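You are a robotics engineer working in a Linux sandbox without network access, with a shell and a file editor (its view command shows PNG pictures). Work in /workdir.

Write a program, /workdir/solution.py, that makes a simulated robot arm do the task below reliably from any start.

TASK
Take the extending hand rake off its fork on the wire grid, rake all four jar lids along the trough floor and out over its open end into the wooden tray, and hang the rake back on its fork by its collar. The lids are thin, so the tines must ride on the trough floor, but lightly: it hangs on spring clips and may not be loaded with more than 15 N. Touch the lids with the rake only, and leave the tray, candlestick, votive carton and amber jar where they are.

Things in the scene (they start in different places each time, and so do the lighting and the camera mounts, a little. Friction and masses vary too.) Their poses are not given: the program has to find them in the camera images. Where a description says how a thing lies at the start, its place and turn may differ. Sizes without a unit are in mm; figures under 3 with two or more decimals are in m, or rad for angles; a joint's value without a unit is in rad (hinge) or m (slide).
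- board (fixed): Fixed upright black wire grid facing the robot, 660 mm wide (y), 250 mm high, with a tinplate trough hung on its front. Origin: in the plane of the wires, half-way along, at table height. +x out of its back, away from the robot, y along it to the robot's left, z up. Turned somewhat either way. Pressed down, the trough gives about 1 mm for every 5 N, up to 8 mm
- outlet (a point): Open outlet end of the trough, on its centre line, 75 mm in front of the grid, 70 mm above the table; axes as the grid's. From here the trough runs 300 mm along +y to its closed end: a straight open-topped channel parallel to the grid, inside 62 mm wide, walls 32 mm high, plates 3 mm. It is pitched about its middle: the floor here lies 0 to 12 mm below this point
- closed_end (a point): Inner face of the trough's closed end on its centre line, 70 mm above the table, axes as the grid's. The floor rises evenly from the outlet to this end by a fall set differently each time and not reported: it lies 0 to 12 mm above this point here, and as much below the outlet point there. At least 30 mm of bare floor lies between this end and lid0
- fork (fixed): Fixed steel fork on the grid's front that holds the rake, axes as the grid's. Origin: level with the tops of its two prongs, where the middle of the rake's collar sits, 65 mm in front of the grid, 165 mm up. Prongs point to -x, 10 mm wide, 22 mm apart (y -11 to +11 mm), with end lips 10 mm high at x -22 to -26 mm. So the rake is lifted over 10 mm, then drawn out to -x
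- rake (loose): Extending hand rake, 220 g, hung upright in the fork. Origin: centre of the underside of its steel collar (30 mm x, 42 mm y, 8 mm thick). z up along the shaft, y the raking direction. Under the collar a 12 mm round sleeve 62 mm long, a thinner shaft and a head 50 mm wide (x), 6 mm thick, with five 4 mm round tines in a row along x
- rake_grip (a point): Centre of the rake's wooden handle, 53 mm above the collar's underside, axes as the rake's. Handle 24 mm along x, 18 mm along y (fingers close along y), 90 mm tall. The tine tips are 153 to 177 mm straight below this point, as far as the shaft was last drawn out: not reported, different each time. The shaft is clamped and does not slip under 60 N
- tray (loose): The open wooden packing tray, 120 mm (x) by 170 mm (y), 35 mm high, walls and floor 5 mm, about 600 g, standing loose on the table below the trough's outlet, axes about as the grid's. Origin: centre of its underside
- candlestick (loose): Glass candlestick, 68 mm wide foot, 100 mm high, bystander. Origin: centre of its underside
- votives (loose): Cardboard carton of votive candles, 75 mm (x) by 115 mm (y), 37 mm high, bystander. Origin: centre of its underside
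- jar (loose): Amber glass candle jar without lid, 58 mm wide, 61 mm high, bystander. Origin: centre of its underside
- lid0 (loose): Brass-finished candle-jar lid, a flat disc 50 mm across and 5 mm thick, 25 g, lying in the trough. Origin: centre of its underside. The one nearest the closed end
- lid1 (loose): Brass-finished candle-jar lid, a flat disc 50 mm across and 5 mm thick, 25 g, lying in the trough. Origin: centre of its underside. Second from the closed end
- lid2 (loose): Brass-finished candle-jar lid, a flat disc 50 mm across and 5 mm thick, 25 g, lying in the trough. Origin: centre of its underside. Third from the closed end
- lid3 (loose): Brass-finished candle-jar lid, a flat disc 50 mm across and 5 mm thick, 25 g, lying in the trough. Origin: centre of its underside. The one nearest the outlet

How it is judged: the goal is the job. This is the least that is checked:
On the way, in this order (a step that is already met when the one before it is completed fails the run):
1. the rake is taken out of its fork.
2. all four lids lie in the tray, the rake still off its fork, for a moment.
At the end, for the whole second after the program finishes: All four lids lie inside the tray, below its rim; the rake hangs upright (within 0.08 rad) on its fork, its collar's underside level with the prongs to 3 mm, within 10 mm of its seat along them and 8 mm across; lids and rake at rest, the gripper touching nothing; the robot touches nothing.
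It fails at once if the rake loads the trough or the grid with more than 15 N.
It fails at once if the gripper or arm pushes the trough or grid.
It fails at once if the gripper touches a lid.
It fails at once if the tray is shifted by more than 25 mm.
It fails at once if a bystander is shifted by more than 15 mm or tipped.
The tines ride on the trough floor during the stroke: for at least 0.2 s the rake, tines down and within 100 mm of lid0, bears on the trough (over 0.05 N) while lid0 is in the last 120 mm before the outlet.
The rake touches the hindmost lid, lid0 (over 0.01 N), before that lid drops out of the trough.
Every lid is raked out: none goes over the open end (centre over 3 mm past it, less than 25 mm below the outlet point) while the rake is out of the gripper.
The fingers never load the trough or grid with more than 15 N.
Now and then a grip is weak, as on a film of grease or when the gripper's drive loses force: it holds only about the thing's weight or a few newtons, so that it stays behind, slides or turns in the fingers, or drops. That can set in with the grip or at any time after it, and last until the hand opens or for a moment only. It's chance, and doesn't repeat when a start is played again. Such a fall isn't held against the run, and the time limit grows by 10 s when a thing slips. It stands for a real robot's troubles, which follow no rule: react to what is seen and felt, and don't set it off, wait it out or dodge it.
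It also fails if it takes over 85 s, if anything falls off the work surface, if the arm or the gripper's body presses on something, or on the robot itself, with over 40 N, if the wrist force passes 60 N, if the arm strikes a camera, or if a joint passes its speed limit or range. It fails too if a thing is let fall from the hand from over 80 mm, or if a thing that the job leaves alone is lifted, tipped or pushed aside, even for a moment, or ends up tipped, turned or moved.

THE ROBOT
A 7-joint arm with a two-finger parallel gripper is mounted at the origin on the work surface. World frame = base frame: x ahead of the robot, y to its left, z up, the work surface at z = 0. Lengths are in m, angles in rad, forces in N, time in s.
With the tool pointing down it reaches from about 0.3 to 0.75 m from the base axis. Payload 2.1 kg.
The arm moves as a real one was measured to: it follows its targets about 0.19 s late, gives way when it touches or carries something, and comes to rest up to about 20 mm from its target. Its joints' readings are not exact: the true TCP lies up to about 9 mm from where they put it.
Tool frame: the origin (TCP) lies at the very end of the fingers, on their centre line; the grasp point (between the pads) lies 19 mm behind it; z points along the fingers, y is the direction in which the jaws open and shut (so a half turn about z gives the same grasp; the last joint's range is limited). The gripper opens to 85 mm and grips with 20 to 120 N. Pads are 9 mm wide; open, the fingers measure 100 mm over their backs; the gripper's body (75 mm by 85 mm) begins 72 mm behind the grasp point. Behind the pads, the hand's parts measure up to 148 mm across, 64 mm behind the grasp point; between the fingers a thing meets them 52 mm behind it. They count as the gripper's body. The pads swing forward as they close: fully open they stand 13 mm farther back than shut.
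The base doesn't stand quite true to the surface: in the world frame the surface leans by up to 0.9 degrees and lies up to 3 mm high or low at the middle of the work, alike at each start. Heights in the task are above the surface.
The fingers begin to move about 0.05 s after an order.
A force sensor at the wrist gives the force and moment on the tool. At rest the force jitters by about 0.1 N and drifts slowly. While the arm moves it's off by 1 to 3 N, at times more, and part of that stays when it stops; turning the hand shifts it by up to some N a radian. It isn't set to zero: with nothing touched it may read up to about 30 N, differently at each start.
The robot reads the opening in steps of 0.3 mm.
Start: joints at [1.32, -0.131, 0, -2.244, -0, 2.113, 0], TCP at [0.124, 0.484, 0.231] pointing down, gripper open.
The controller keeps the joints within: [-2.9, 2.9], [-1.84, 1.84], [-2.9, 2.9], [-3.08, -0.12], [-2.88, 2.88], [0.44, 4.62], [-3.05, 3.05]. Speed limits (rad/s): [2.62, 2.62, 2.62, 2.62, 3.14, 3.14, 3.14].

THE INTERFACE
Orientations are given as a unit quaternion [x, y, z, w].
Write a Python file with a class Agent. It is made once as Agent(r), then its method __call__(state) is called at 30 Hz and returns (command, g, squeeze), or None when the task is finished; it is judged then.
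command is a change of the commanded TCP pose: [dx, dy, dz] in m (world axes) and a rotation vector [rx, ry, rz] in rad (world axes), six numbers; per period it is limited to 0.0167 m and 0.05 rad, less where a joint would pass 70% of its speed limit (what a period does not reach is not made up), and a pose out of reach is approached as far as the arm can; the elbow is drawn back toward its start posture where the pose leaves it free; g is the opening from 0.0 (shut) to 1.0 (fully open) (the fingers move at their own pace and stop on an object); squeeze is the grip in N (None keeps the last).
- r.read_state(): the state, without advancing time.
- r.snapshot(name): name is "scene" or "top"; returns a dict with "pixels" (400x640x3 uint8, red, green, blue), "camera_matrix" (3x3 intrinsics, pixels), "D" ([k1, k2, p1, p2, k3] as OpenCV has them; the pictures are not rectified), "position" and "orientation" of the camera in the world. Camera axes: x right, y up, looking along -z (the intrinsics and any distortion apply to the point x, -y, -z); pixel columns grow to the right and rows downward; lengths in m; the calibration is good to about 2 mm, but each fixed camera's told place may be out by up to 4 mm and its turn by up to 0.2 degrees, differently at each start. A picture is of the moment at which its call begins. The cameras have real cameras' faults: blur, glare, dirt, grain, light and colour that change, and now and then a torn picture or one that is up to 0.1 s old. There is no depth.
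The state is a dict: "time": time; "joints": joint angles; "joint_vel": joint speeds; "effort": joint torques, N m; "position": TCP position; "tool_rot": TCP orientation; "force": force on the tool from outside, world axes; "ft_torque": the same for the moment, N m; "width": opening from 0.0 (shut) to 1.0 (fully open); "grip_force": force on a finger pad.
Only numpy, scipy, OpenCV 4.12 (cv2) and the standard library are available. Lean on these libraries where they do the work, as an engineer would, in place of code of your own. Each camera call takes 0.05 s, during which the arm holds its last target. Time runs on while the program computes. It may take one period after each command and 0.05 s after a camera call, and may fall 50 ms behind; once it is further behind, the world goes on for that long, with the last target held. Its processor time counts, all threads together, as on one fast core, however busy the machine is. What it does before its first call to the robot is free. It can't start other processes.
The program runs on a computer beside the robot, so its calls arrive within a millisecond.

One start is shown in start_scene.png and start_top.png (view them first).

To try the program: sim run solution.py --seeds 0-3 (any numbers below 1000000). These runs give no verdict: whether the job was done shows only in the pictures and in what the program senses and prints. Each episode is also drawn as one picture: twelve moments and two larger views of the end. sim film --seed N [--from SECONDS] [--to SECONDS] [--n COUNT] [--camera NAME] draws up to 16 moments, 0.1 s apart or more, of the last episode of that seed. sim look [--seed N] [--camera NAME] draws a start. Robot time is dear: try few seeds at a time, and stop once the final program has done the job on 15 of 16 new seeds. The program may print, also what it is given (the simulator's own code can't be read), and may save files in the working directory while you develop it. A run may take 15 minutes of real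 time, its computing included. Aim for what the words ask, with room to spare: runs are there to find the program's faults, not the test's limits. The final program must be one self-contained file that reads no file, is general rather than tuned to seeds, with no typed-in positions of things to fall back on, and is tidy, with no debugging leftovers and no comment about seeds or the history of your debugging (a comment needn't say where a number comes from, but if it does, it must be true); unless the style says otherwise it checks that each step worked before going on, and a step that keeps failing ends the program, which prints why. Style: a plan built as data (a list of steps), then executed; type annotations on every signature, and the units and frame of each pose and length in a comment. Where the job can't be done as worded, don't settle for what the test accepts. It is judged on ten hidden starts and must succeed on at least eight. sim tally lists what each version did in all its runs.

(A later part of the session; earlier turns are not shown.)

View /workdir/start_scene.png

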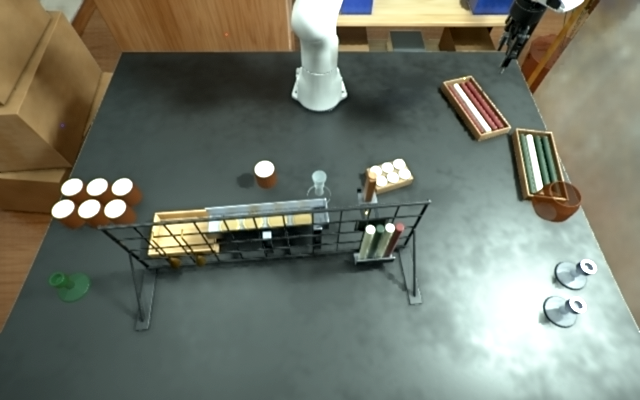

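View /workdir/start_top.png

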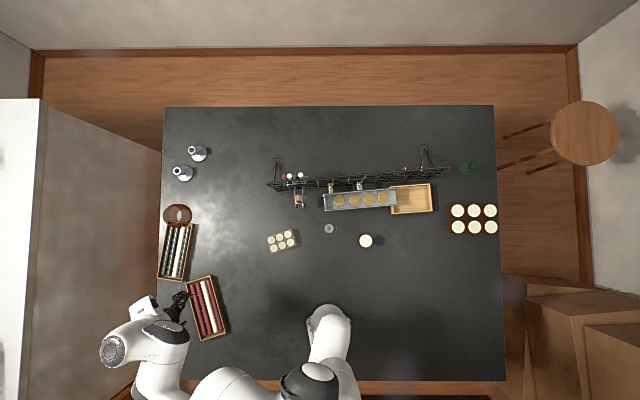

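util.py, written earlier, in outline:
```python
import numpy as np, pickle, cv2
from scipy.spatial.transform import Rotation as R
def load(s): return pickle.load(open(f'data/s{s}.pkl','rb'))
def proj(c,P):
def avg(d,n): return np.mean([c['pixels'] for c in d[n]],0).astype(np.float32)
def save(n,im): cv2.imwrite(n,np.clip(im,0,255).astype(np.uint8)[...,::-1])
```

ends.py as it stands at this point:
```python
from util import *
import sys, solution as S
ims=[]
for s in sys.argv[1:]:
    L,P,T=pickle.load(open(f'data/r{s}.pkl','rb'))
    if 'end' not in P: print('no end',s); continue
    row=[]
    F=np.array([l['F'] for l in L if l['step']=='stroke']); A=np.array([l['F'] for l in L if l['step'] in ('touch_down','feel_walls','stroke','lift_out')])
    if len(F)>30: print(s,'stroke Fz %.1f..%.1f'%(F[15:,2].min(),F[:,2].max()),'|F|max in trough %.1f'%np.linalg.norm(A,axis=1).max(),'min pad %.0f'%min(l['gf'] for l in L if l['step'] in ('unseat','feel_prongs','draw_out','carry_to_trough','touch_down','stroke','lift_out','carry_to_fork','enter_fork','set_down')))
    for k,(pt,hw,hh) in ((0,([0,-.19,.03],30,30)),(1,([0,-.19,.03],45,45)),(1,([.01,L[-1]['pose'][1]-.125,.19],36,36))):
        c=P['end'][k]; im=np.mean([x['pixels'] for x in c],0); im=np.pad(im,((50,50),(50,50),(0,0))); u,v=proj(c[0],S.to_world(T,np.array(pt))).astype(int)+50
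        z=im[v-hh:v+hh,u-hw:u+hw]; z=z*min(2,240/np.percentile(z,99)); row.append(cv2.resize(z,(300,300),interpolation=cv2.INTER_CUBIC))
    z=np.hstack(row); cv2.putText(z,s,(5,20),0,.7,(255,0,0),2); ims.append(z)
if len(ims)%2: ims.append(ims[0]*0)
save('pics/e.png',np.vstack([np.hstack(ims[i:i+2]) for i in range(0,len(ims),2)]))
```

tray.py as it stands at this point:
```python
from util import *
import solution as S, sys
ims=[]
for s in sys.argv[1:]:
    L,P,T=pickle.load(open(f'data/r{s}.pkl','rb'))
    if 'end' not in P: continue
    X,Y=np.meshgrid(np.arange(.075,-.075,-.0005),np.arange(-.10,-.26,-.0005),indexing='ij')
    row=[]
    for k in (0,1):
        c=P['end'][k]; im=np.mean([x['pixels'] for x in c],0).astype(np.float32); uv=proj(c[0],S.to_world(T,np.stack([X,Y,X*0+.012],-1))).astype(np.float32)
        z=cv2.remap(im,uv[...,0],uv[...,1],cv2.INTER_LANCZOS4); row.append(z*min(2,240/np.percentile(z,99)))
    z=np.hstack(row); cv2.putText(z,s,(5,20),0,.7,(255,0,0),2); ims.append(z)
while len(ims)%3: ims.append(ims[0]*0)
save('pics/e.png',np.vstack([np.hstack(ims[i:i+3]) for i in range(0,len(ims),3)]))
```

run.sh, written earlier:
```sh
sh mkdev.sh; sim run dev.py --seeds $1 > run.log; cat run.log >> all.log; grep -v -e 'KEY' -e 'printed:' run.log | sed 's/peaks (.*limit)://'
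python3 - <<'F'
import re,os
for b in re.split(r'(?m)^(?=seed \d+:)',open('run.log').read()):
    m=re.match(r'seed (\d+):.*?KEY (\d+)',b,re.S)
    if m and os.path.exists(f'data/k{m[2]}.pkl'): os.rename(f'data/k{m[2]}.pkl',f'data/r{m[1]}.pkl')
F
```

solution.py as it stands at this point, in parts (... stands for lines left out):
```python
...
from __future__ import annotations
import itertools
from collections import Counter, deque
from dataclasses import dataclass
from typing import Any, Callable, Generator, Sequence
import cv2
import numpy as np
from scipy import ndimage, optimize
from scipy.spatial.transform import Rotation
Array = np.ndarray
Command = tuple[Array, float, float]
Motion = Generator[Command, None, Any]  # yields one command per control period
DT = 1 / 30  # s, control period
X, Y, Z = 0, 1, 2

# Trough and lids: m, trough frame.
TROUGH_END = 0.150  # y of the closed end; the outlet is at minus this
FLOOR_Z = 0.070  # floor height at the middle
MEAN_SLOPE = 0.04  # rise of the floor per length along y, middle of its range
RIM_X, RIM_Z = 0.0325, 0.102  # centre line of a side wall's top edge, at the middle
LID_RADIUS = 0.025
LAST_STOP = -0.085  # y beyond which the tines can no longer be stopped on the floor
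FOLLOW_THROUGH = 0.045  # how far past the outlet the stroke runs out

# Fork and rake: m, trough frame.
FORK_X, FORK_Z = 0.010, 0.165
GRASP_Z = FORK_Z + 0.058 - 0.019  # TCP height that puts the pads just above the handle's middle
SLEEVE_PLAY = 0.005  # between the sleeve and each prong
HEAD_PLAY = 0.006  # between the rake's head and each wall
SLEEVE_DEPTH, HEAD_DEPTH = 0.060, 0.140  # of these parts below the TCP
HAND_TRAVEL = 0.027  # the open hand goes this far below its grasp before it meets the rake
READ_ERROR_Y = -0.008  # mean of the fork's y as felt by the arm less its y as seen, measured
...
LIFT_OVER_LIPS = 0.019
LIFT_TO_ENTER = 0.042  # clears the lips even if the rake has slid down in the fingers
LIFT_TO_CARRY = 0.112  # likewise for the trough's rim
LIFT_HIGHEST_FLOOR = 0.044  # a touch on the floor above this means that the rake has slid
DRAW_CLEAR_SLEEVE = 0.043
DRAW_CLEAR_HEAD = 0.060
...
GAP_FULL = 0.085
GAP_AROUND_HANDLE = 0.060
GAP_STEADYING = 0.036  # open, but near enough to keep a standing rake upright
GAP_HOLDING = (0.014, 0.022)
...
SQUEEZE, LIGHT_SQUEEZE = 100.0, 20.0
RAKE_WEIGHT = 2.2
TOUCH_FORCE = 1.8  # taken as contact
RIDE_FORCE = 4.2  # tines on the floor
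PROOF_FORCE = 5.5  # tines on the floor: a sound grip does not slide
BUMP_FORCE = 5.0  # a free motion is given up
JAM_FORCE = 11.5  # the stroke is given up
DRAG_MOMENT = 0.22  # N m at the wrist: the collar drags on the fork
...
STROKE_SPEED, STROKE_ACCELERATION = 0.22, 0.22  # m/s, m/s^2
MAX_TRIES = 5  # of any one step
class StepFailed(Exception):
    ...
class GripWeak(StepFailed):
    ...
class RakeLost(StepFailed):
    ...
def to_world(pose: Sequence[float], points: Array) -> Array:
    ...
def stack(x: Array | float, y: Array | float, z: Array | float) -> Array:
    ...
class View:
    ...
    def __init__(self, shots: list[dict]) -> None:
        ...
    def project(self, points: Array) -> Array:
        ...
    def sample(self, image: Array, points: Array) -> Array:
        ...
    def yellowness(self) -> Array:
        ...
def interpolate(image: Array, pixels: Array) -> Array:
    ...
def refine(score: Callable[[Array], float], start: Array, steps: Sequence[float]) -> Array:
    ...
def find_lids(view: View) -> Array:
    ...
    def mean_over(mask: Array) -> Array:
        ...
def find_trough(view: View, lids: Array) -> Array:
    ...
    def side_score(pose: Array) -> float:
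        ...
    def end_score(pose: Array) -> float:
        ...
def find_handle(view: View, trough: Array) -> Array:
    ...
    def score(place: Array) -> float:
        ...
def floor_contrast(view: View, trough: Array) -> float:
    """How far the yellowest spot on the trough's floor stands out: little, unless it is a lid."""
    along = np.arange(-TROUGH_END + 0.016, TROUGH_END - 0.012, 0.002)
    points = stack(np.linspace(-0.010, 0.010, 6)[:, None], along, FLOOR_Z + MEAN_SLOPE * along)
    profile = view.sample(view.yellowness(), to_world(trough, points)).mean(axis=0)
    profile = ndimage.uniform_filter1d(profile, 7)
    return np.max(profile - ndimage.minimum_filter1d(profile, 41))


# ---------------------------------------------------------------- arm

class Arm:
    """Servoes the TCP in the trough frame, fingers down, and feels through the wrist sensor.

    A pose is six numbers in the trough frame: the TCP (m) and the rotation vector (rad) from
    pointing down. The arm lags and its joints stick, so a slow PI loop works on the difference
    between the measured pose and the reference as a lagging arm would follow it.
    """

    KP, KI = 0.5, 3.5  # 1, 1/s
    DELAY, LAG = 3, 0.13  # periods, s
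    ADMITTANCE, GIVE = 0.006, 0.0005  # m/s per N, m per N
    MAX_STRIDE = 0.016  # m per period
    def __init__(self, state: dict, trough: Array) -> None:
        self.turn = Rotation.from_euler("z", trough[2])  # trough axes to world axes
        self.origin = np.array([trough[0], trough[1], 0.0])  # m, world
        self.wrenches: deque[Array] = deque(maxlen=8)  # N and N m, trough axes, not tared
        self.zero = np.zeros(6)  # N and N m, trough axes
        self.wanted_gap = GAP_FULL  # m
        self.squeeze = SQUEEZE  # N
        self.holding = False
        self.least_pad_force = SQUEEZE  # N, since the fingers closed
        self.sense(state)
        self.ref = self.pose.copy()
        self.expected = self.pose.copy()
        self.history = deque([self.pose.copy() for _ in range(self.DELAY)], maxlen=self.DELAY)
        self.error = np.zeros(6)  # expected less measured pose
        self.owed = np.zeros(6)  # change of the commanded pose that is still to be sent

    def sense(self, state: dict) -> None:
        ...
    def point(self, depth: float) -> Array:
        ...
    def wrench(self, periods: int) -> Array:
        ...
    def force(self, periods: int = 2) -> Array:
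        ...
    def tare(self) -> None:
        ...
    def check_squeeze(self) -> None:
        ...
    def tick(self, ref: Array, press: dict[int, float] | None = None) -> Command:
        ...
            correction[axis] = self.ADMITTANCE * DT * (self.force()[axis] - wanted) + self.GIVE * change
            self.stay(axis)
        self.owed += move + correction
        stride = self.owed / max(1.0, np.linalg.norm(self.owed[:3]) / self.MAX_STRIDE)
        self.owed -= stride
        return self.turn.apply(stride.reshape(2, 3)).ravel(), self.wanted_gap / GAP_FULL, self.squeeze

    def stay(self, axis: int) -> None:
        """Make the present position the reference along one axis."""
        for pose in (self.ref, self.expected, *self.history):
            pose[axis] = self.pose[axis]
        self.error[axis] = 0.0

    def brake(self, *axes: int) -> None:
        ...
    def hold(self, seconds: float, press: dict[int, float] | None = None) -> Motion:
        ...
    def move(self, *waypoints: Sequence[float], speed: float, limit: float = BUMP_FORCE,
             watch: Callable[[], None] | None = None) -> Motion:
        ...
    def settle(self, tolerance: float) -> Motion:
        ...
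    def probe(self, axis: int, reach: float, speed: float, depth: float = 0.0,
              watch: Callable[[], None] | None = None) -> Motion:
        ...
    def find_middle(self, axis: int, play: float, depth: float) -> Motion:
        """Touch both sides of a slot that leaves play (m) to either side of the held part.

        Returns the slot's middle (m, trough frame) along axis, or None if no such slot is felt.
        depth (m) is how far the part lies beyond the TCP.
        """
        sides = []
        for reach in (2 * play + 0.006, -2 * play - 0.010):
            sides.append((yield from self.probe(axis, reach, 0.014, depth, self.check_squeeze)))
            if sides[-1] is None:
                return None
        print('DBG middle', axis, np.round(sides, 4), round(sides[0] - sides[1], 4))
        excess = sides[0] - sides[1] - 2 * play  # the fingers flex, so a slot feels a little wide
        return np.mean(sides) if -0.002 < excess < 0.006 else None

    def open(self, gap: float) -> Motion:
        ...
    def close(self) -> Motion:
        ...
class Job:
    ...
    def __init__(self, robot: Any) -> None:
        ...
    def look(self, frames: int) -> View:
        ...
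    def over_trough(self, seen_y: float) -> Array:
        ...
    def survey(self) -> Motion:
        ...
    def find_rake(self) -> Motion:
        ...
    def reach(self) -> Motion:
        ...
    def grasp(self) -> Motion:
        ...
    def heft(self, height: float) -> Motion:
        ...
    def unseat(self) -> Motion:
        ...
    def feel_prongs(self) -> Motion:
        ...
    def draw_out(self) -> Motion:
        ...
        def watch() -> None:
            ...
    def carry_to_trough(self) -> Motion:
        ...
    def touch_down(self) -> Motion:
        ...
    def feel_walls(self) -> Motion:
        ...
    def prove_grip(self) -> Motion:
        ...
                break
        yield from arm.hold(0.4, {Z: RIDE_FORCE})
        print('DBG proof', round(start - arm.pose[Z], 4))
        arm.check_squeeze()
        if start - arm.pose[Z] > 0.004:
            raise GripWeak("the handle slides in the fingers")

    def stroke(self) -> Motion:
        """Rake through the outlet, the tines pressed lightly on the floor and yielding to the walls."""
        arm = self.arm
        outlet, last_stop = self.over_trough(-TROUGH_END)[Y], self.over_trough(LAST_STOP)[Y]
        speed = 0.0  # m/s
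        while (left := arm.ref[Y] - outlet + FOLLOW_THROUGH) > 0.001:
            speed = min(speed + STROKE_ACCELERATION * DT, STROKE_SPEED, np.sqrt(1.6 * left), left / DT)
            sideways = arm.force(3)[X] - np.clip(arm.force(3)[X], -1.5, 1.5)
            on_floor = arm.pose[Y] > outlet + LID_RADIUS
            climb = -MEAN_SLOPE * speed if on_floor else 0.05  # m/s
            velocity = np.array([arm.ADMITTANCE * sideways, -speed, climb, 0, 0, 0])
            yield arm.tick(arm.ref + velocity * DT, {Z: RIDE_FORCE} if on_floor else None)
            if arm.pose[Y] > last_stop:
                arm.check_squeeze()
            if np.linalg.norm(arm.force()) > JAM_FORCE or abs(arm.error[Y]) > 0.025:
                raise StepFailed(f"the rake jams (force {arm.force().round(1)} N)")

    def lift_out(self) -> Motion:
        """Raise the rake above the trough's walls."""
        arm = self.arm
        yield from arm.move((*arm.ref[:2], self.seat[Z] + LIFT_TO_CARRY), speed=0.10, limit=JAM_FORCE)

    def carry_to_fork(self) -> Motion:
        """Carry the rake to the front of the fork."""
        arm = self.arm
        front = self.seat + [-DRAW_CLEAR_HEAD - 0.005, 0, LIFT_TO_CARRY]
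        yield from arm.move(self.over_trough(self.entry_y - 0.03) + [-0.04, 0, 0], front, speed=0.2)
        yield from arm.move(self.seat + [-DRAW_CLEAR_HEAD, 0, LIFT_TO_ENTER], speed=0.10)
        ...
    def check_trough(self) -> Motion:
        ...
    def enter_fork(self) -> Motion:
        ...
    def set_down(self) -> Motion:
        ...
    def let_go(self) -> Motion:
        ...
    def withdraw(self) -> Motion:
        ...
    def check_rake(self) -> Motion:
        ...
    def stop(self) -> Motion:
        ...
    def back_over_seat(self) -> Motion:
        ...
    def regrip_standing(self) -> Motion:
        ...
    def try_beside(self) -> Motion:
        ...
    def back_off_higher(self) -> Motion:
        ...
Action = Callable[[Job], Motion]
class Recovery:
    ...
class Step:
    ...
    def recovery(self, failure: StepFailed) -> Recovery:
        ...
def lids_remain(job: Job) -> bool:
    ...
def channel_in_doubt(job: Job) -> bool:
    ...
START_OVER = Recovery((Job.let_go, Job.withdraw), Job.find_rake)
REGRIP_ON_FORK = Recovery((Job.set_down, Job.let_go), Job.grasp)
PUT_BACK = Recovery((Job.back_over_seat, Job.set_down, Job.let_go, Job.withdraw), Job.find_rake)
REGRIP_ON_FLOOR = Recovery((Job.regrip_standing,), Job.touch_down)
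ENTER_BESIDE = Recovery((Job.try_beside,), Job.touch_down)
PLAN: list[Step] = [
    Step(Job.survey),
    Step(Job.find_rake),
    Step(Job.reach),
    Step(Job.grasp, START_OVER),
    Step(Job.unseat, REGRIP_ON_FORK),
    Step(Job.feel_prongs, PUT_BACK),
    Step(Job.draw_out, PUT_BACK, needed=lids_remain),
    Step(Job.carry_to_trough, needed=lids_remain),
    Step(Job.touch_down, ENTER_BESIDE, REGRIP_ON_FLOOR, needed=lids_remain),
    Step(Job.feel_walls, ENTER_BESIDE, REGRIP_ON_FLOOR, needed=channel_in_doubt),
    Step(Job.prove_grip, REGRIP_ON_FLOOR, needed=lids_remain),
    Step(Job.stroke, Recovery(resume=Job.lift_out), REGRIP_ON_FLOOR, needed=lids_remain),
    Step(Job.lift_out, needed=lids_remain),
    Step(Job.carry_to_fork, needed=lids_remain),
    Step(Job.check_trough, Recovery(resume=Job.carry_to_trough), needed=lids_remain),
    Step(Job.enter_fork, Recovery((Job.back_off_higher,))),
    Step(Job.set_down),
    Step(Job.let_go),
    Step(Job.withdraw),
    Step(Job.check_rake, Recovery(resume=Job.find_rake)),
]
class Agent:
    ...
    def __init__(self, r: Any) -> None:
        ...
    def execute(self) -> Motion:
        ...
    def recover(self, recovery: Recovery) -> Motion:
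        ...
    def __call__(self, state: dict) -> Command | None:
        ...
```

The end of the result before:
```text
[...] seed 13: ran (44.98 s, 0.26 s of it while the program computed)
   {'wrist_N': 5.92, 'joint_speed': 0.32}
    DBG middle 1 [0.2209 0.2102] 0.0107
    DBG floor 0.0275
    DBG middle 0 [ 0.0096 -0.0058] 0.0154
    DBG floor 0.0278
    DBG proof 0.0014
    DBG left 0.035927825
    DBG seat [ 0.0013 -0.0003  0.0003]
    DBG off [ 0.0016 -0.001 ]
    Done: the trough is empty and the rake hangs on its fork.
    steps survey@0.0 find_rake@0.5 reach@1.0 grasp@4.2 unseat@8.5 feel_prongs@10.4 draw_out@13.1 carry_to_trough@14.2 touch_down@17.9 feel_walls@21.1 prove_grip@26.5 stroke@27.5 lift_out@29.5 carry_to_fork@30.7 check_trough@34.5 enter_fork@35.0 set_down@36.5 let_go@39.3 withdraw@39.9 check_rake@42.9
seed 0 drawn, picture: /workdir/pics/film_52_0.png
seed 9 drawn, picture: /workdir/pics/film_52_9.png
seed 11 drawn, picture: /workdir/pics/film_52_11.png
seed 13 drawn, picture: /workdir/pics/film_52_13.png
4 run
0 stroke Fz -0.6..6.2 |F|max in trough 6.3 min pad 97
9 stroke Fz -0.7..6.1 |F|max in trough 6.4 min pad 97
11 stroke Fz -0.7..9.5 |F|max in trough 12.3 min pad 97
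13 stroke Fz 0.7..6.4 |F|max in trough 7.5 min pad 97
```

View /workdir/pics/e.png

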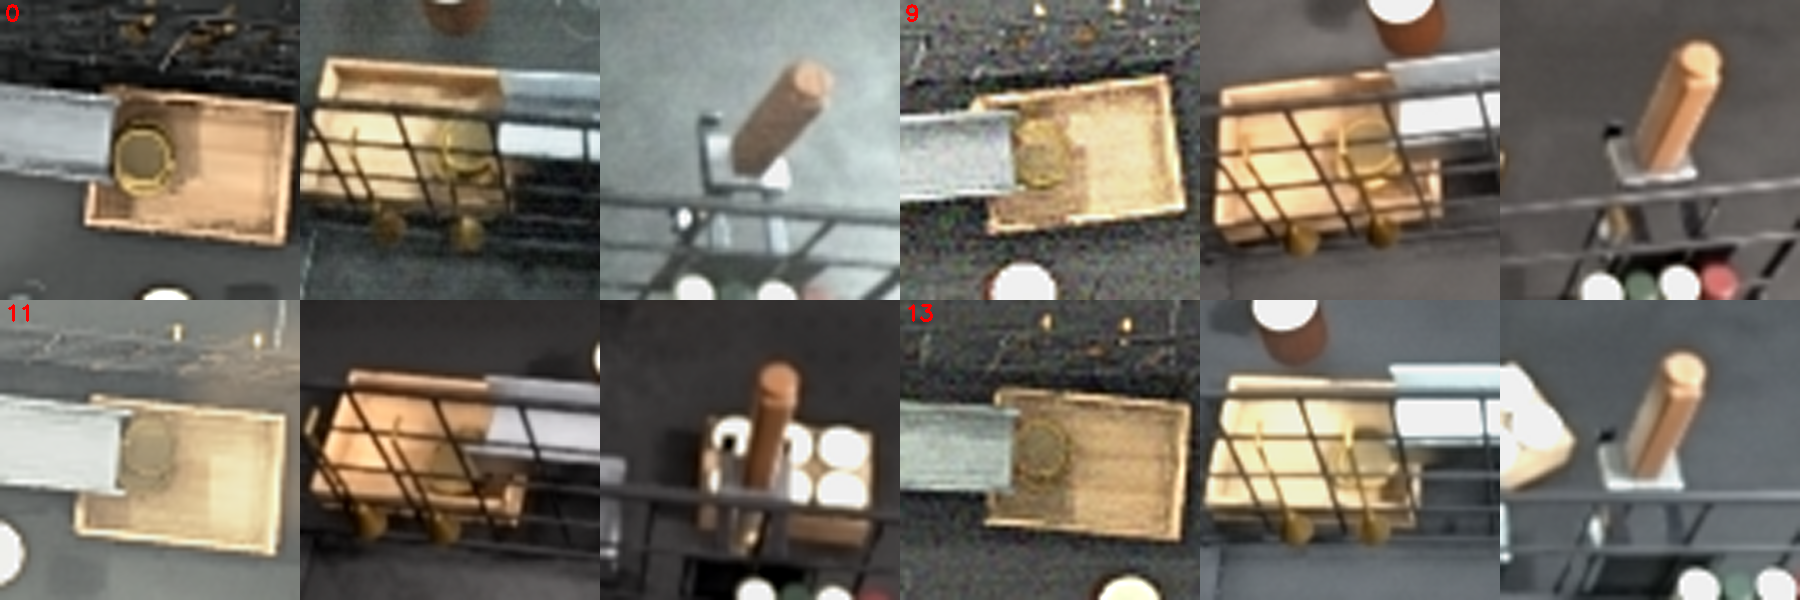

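```bash
cd /workdir; python3 - <<'E'
from util import *
ims=[]
for s in (11,13,9,4):
    L,P,T=pickle.load(open(f'data/r{s}.pkl','rb'))
    i=[k for k,l in enumerate(L) if l['step']=='stroke'][0]; L=L[i-10:i+70]; g=lambda k:np.array([l[k] for l in L]); p=g('pose'); t=g('t'); v=np.gradient(p[:,1],t)
    c=np.cumsum(R.from_euler('z',-T[2]).apply(g('cmd')[:,:3]),0)
    plot('pics/t.png',t,[('F %d'%s,g('F')),('z, cmd z',np.c_[p[:,2]-p[0,2],c[:,2]]*1e3),('y',p[:,1]*1e3),('v',-v),('err',g('err')[:,:2]*1e3),('rot',p[:,3:]),('qd 2,4,6',np.gradient(g('q'),t,axis=0)[:,[1,3,5]])],W=480,H=200); ims.append(cv2.imread('pics/t.png'))
cv2.imwrite('pics/a.png',np.hstack(ims))
E
```

View /workdir/pics/a.png

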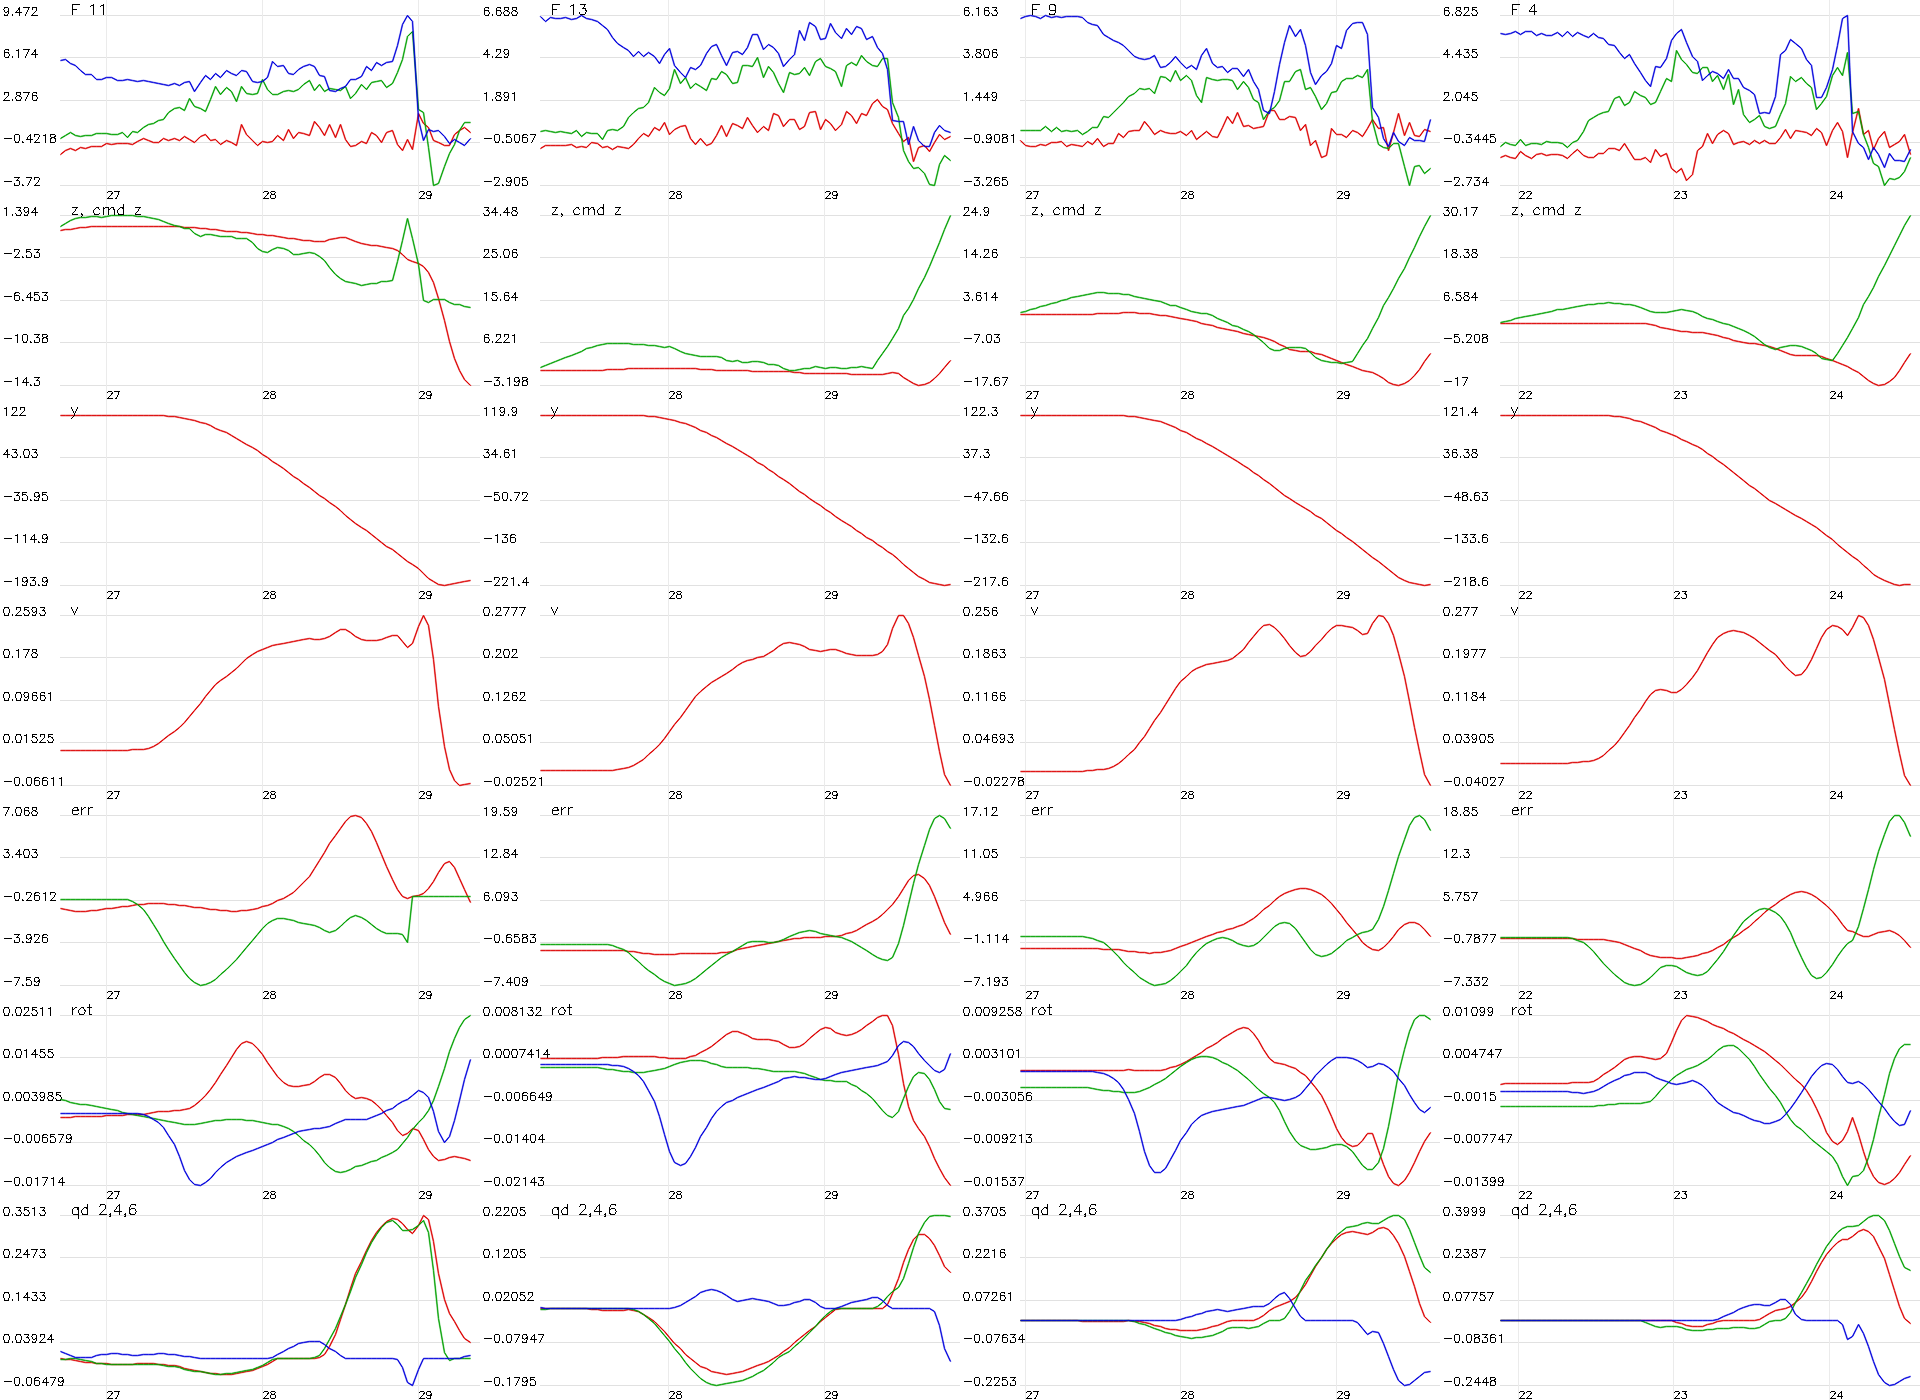

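```bash
cd /workdir; python3 - <<'E'
s=open('solution.py').read()
def rep(a,b):
    global s
    assert s.count(a)==1,(s.count(a),a); s=s.replace(a,b)
def between(a,b,new):
    global s
    i=s.index(a); j=s.index(b,i); s=s[:i]+new+s[j:]
rep("LAST_STOP = -0.085  # y beyond which the tines can no longer be stopped on the floor","RUN_OUT = -0.090  # y beyond which a new command acts only after the last lid has gone")
between("        outlet, last_stop =","            if np.linalg.norm(arm.force()) > JAM",'''        run_out, end = self.over_trough(RUN_OUT)[Y], self.over_trough(-TROUGH_END - FOLLOW_THROUGH)[Y]
        speed = 0.0  # m/s
        while (left := arm.ref[Y] - end) > 0.001:
            speed = min(speed + STROKE_ACCELERATION * DT, STROKE_SPEED, np.sqrt(1.6 * left), left / DT)
            sideways = arm.force(3)[X] - np.clip(arm.force(3)[X], -1.5, 1.5)
            riding = arm.pose[Y] > run_out
            climb = -MEAN_SLOPE * speed if riding else 0.04  # m/s
            ref = arm.ref + np.array([arm.ADMITTANCE * sideways, -speed, climb, 0, 0, 0]) * DT
            arm.take_up_slack(ref)
            yield arm.tick(ref, {Z: RIDE_FORCE} if riding else None)
            if riding:
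                arm.check_squeeze()
''')
rep("    def stay(self",'''    def take_up_slack(self, ref: Array) -> None:
        """Push shoulder and elbow through their friction as a move to the pose ref turns outward."""
        outward = self.ref[:2] + self.turn.inv().apply(self.origin)[:2]
        outward /= np.linalg.norm(outward)
        wanted = self.SLACK * np.clip(outward @ (ref - self.ref)[:2] / DT / 0.02, 0, 1)
        if wanted > self.slack_taken:
            self.owed[:2] += outward * (wanted - self.slack_taken)
            self.slack_taken = wanted

    def stay(self''')
rep("    MAX_STRIDE = 0.016","    SLACK = 0.008  # m along the reach that the command travels before stuck joints reverse\n    MAX_STRIDE = 0.016")
rep("        self.owed = np.zeros(6)","        self.slack_taken = 0.0  # m\n        self.owed = np.zeros(6)")
rep("        speed = 0.0  # m/s\n","        speed, arm.slack_taken = 0.0, 0.0  # m/s, m\n")
rep("-0.002 < excess < 0.006","-0.001 < excess < 0.007")
open('solution.py','w').write(s)
E
cat > st.py <<'E'
from util import *
import sys
ims=[]
for s in sys.argv[1:]:
    L,P,T=pickle.load(open(f'data/r{s}.pkl','rb'))
    i=[k for k,l in enumerate(L) if l['step']=='stroke'][0]; L=L[i-10:i+70]; g=lambda k:np.array([l[k] for l in L]); p=g('pose'); t=g('t'); v=np.gradient(p[:,1],t)
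    c=np.cumsum(R.from_euler('z',-T[2]).apply(g('cmd')[:,:3]),0)
    plot('pics/t.png',t,[('F '+s,g('F')),('z, cmd z',np.c_[p[:,2]-p[0,2],c[:,2]]*1e3),('y',p[:,1]*1e3),('v',-v),('err',g('err')[:,:2]*1e3),('qd 2,4,6',np.gradient(g('q'),t,axis=0)[:,[1,3,5]])],W=480,H=200); ims.append(cv2.imread('pics/t.png'))
cv2.imwrite('pics/a.png',np.hstack(ims))
E
bash run.sh 11,9,4,15 | grep -v DBG | cut -c1-150; python3 ends.py 11 9 4 15; python3 st.py 11 9 4 15
```

View /workdir/pics/a.png

```text
seed 11: ran (44.45 s, 0.07 s of it while the program computed)
   {'wrist_N': 8.37, 'joint_speed': 0.32}
    Done: the trough is empty and the rake hangs on its fork.
    steps survey@0.0 find_rake@0.5 reach@0.8 grasp@4.3 unseat@8.3 feel_prongs@10.2 draw_out@12.7 carry_to_trough@13.9 touch_down@17.3 feel_walls@20.5 
seed 9: ran (45.06 s, 0.07 s of it while the program computed)
   {'wrist_N': 3.88, 'joint_speed': 0.31}
    Done: the trough is empty and the rake hangs on its fork.
    steps survey@0.0 find_rake@0.5 reach@0.8 grasp@3.9 unseat@8.4 feel_prongs@10.3 draw_out@13.1 carry_to_trough@14.2 touch_down@18.1 feel_walls@21.1 
seed 4: ran (45.18 s)
   {'wrist_N': 4.73, 'joint_speed': 0.31}
    Done: the trough is empty and the rake hangs on its fork.
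    steps survey@0.0 find_rake@0.4 reach@0.8 grasp@4.4 unseat@8.5 feel_prongs@10.4 draw_out@13.1 carry_to_trough@14.2 touch_down@17.7 feel_walls@21.1 
seed 15: ran (45.39 s, 0.11 s of it while the program computed)
   {'wrist_N': 4.02, 'joint_speed': 0.31}
    Done: the trough is empty and the rake hangs on its fork.
    steps survey@0.0 find_rake@0.4 reach@0.8 grasp@4.4 unseat@8.4 feel_prongs@10.3 draw_out@12.8 carry_to_trough@14.0 touch_down@17.6 feel_walls@21.2 
seed 4 drawn, picture: /workdir/pics/film_56_4.png
seed 9 drawn, picture: /workdir/pics/film_56_9.png
seed 11 drawn, picture: /workdir/pics/film_56_11.png
seed 15 drawn, picture: /workdir/pics/film_56_15.png
4 run
11 stroke Fz -0.6..8.4 |F|max in trough 11.3 min pad 97
9 stroke Fz -1.3..6.1 |F|max in trough 6.2 min pad 97
4 stroke Fz -1.0..5.6 |F|max in trough 6.5 min pad 98
15 stroke Fz -0.2..6.2 |F|max in trough 6.2 min pad 98
```

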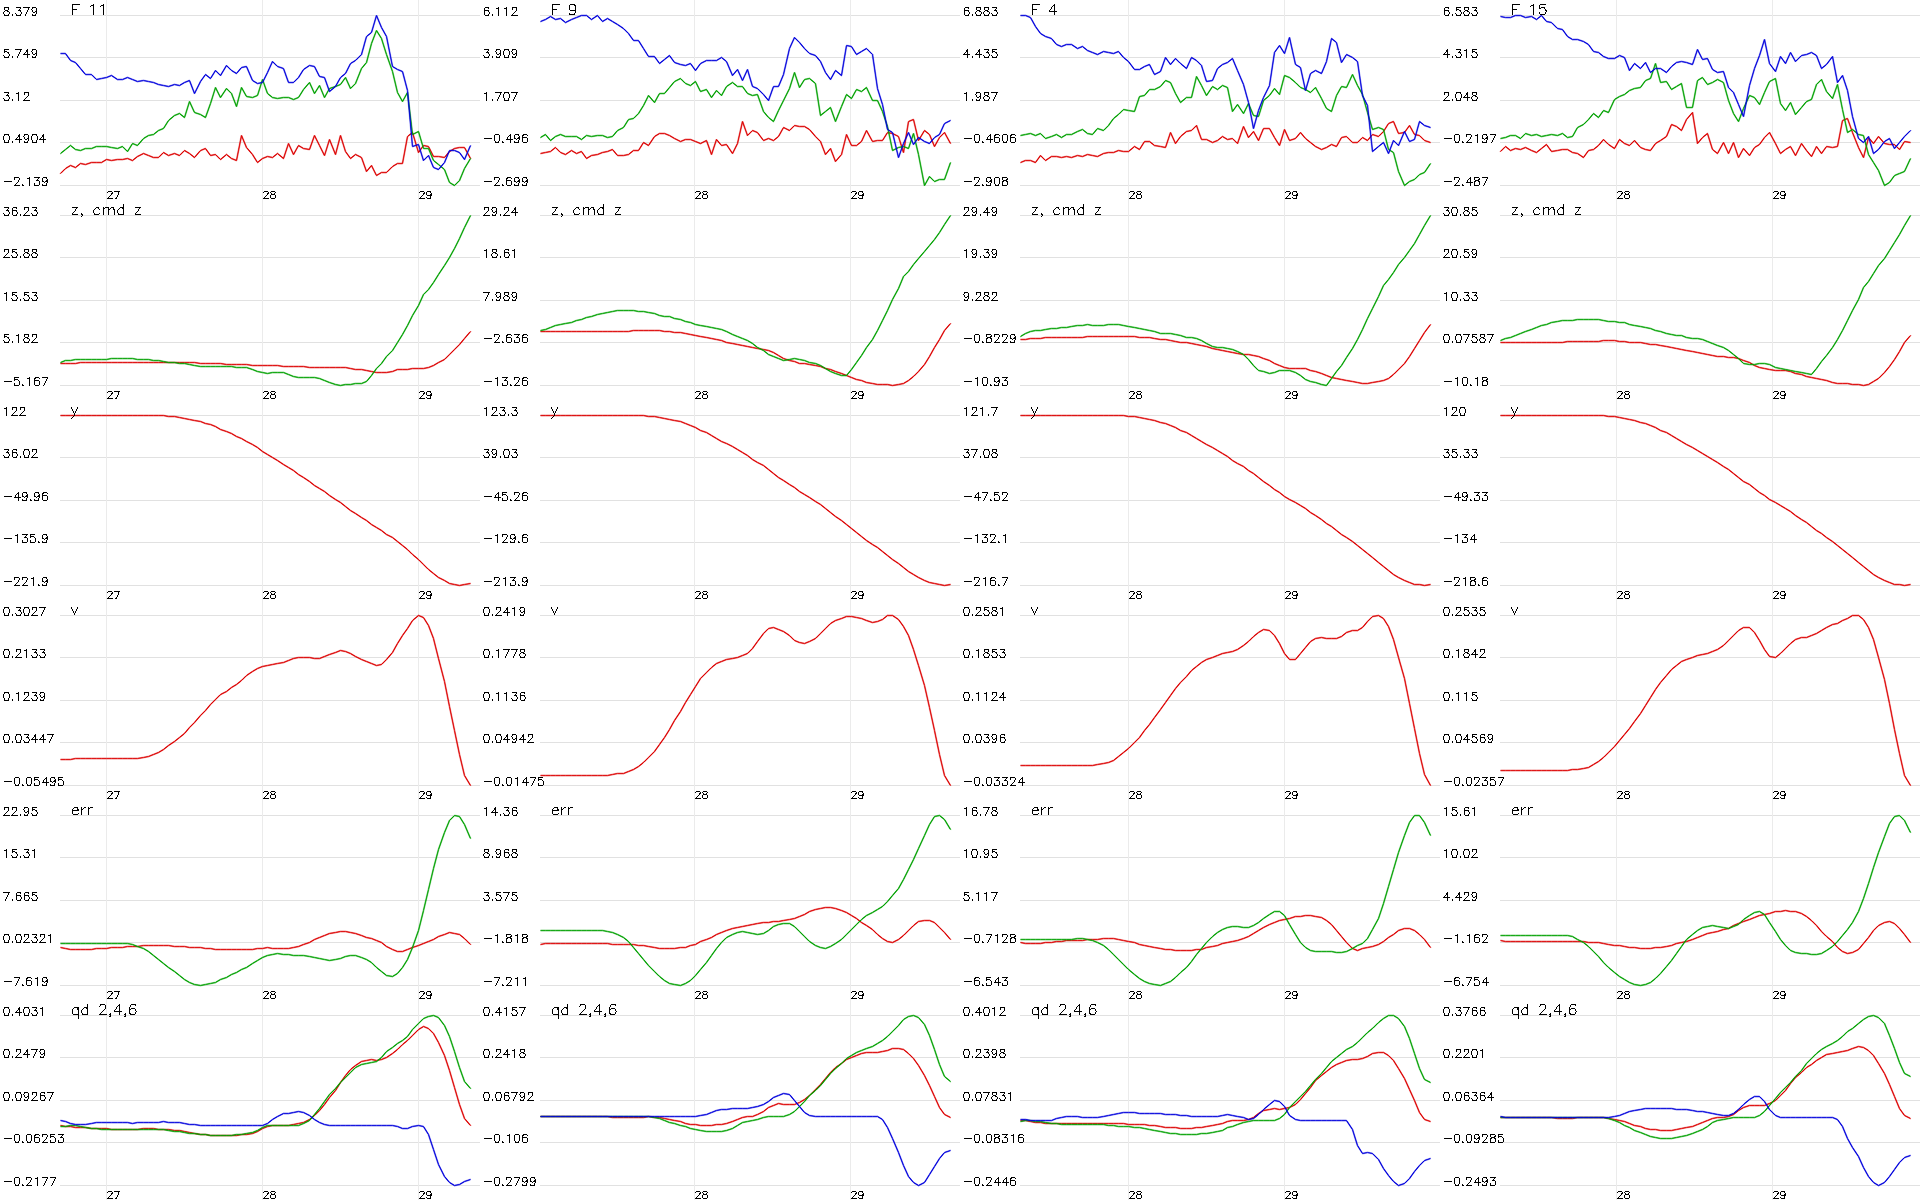

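```bash
cd /workdir; python3 - <<'E'
s=open('solution.py').read()
def rep(a,b):
    global s
    assert s.count(a)==1,(s.count(a),a); s=s.replace(a,b)
def between(a,b,new):
    global s
    i=s.index(a); j=s.index(b,i); s=s[:i]+new+s[j:]
between("    def stroke","    def lift_out",'''    def stroke(self) -> Motion:
        """Rake through the outlet, the tines pressed lightly on the floor and yielding to the walls."""
        arm = self.arm
        run_out, end = self.over_trough(RUN_OUT)[Y], self.over_trough(-TROUGH_END - FOLLOW_THROUGH)[Y]
        behind = arm.pose[:3] + 0.02 * np.array([0, 1, MEAN_SLOPE])  # m: seeds the slope estimate
        speed, arm.slack_taken = 0.0, 0.0  # m/s, m
        while (left := arm.ref[Y] - end) > 0.001:
            speed = min(speed + STROKE_ACCELERATION * DT, STROKE_SPEED, np.sqrt(1.6 * left), left / DT)
            force, riding = arm.force(3), arm.pose[Y] > run_out
            travel = behind - arm.pose[:3]
            slope = np.clip(travel[Z] / travel[Y], 0, 2 * MEAN_SLOPE)
            sideways = arm.ADMITTANCE * (force[X] - np.clip(force[X], -1.5, 1.5))  # m/s
            climb = -slope * speed if riding else 0.04  # m/s
            ref = arm.ref + np.array([sideways, -speed, climb, 0, 0, 0]) * DT
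            arm.take_up_slack(ref)
            ease = 0.5 * max(force[Y] - 2.0, 0.0)  # N: press less on a floor that drags
            yield arm.tick(ref, {Z: RIDE_FORCE - ease} if riding else None)
            if riding:
                arm.check_squeeze()
            if np.linalg.norm(arm.force()) > JAM_FORCE or arm.error[Y] < -0.025:
                raise StepFailed(f"the rake jams (force {arm.force().round(1)} N)")

''')
s=s.replace("# m: seeds the slope estimate","# m: first guess at the slope")
open('solution.py','w').write(s)
E
bash run.sh 11,4,3,0 | grep -v DBG | cut -c1-150; python3 ends.py 11 4 3 0; python3 st.py 11 4 3 0; python3 tray.py 11 4 3 0 9 15
```

View /workdir/pics/a.png

View /workdir/pics/e.png

```text
seed 11: ran (44.44 s, 0.06 s of it while the program computed)
   {'wrist_N': 4.1, 'joint_speed': 0.32}
    Done: the trough is empty and the rake hangs on its fork.
    steps survey@0.0 find_rake@0.4 reach@0.8 grasp@4.3 unseat@8.3 feel_prongs@10.2 draw_out@12.8 carry_to_trough@13.9 touch_down@17.4 feel_walls@20.5 
seed 4: ran (58.35 s, 0.12 s of it while the program computed)
   {'wrist_N': 4.62, 'joint_speed': 0.31}
    feel_prongs failed: the grip fell to 35 N
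    Done: the trough is empty and the rake hangs on its fork.
    steps survey@0.0 find_rake@0.5 reach@0.9 grasp@4.5 unseat@8.6 feel_prongs@10.5 find_rake@15.7 reach@16.0 grasp@17.6 unseat@21.5 feel_prongs@23.5 d
seed 3: ran (51.64 s, 0.26 s of it while the program computed)
   {'wrist_N': 4.24, 'joint_speed': 0.31}
    unseat failed: the grip fell to 50 N
    unseat failed: the grip fell to 5 N
    Done: the trough is empty and the rake hangs on its fork.
    steps survey@0.0 find_rake@0.5 reach@1.0 grasp@4.2 unseat@8.2 grasp@9.8 unseat@11.2 grasp@12.7 unseat@14.1 feel_prongs@16.0 draw_out@19.2 carry_to
seed 0: ran (46.42 s, 0.13 s of it while the program computed)
   {'wrist_N': 4.5, 'joint_speed': 0.32}
    Done: the trough is empty and the rake hangs on its fork.
    steps survey@0.0 find_rake@0.5 reach@0.9 grasp@5.0 unseat@9.0 feel_prongs@10.9 draw_out@13.9 carry_to_trough@15.1 touch_down@19.2 feel_walls@22.2 
seed 0 drawn, picture: /workdir/pics/film_60_0.png
seed 3 drawn, picture: /workdir/pics/film_60_3.png
seed 4 drawn, picture: /workdir/pics/film_60_4.png
seed 11 drawn, picture: /workdir/pics/film_60_11.png
4 run
11 stroke Fz -0.5..5.1 |F|max in trough 6.6 min pad 97
4 stroke Fz -0.5..5.7 |F|max in trough 5.8 min pad 0
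3 stroke Fz -0.0..6.2 |F|max in trough 6.4 min pad 0
0 stroke Fz -0.5..5.0 |F|max in trough 5.9 min pad 97
```

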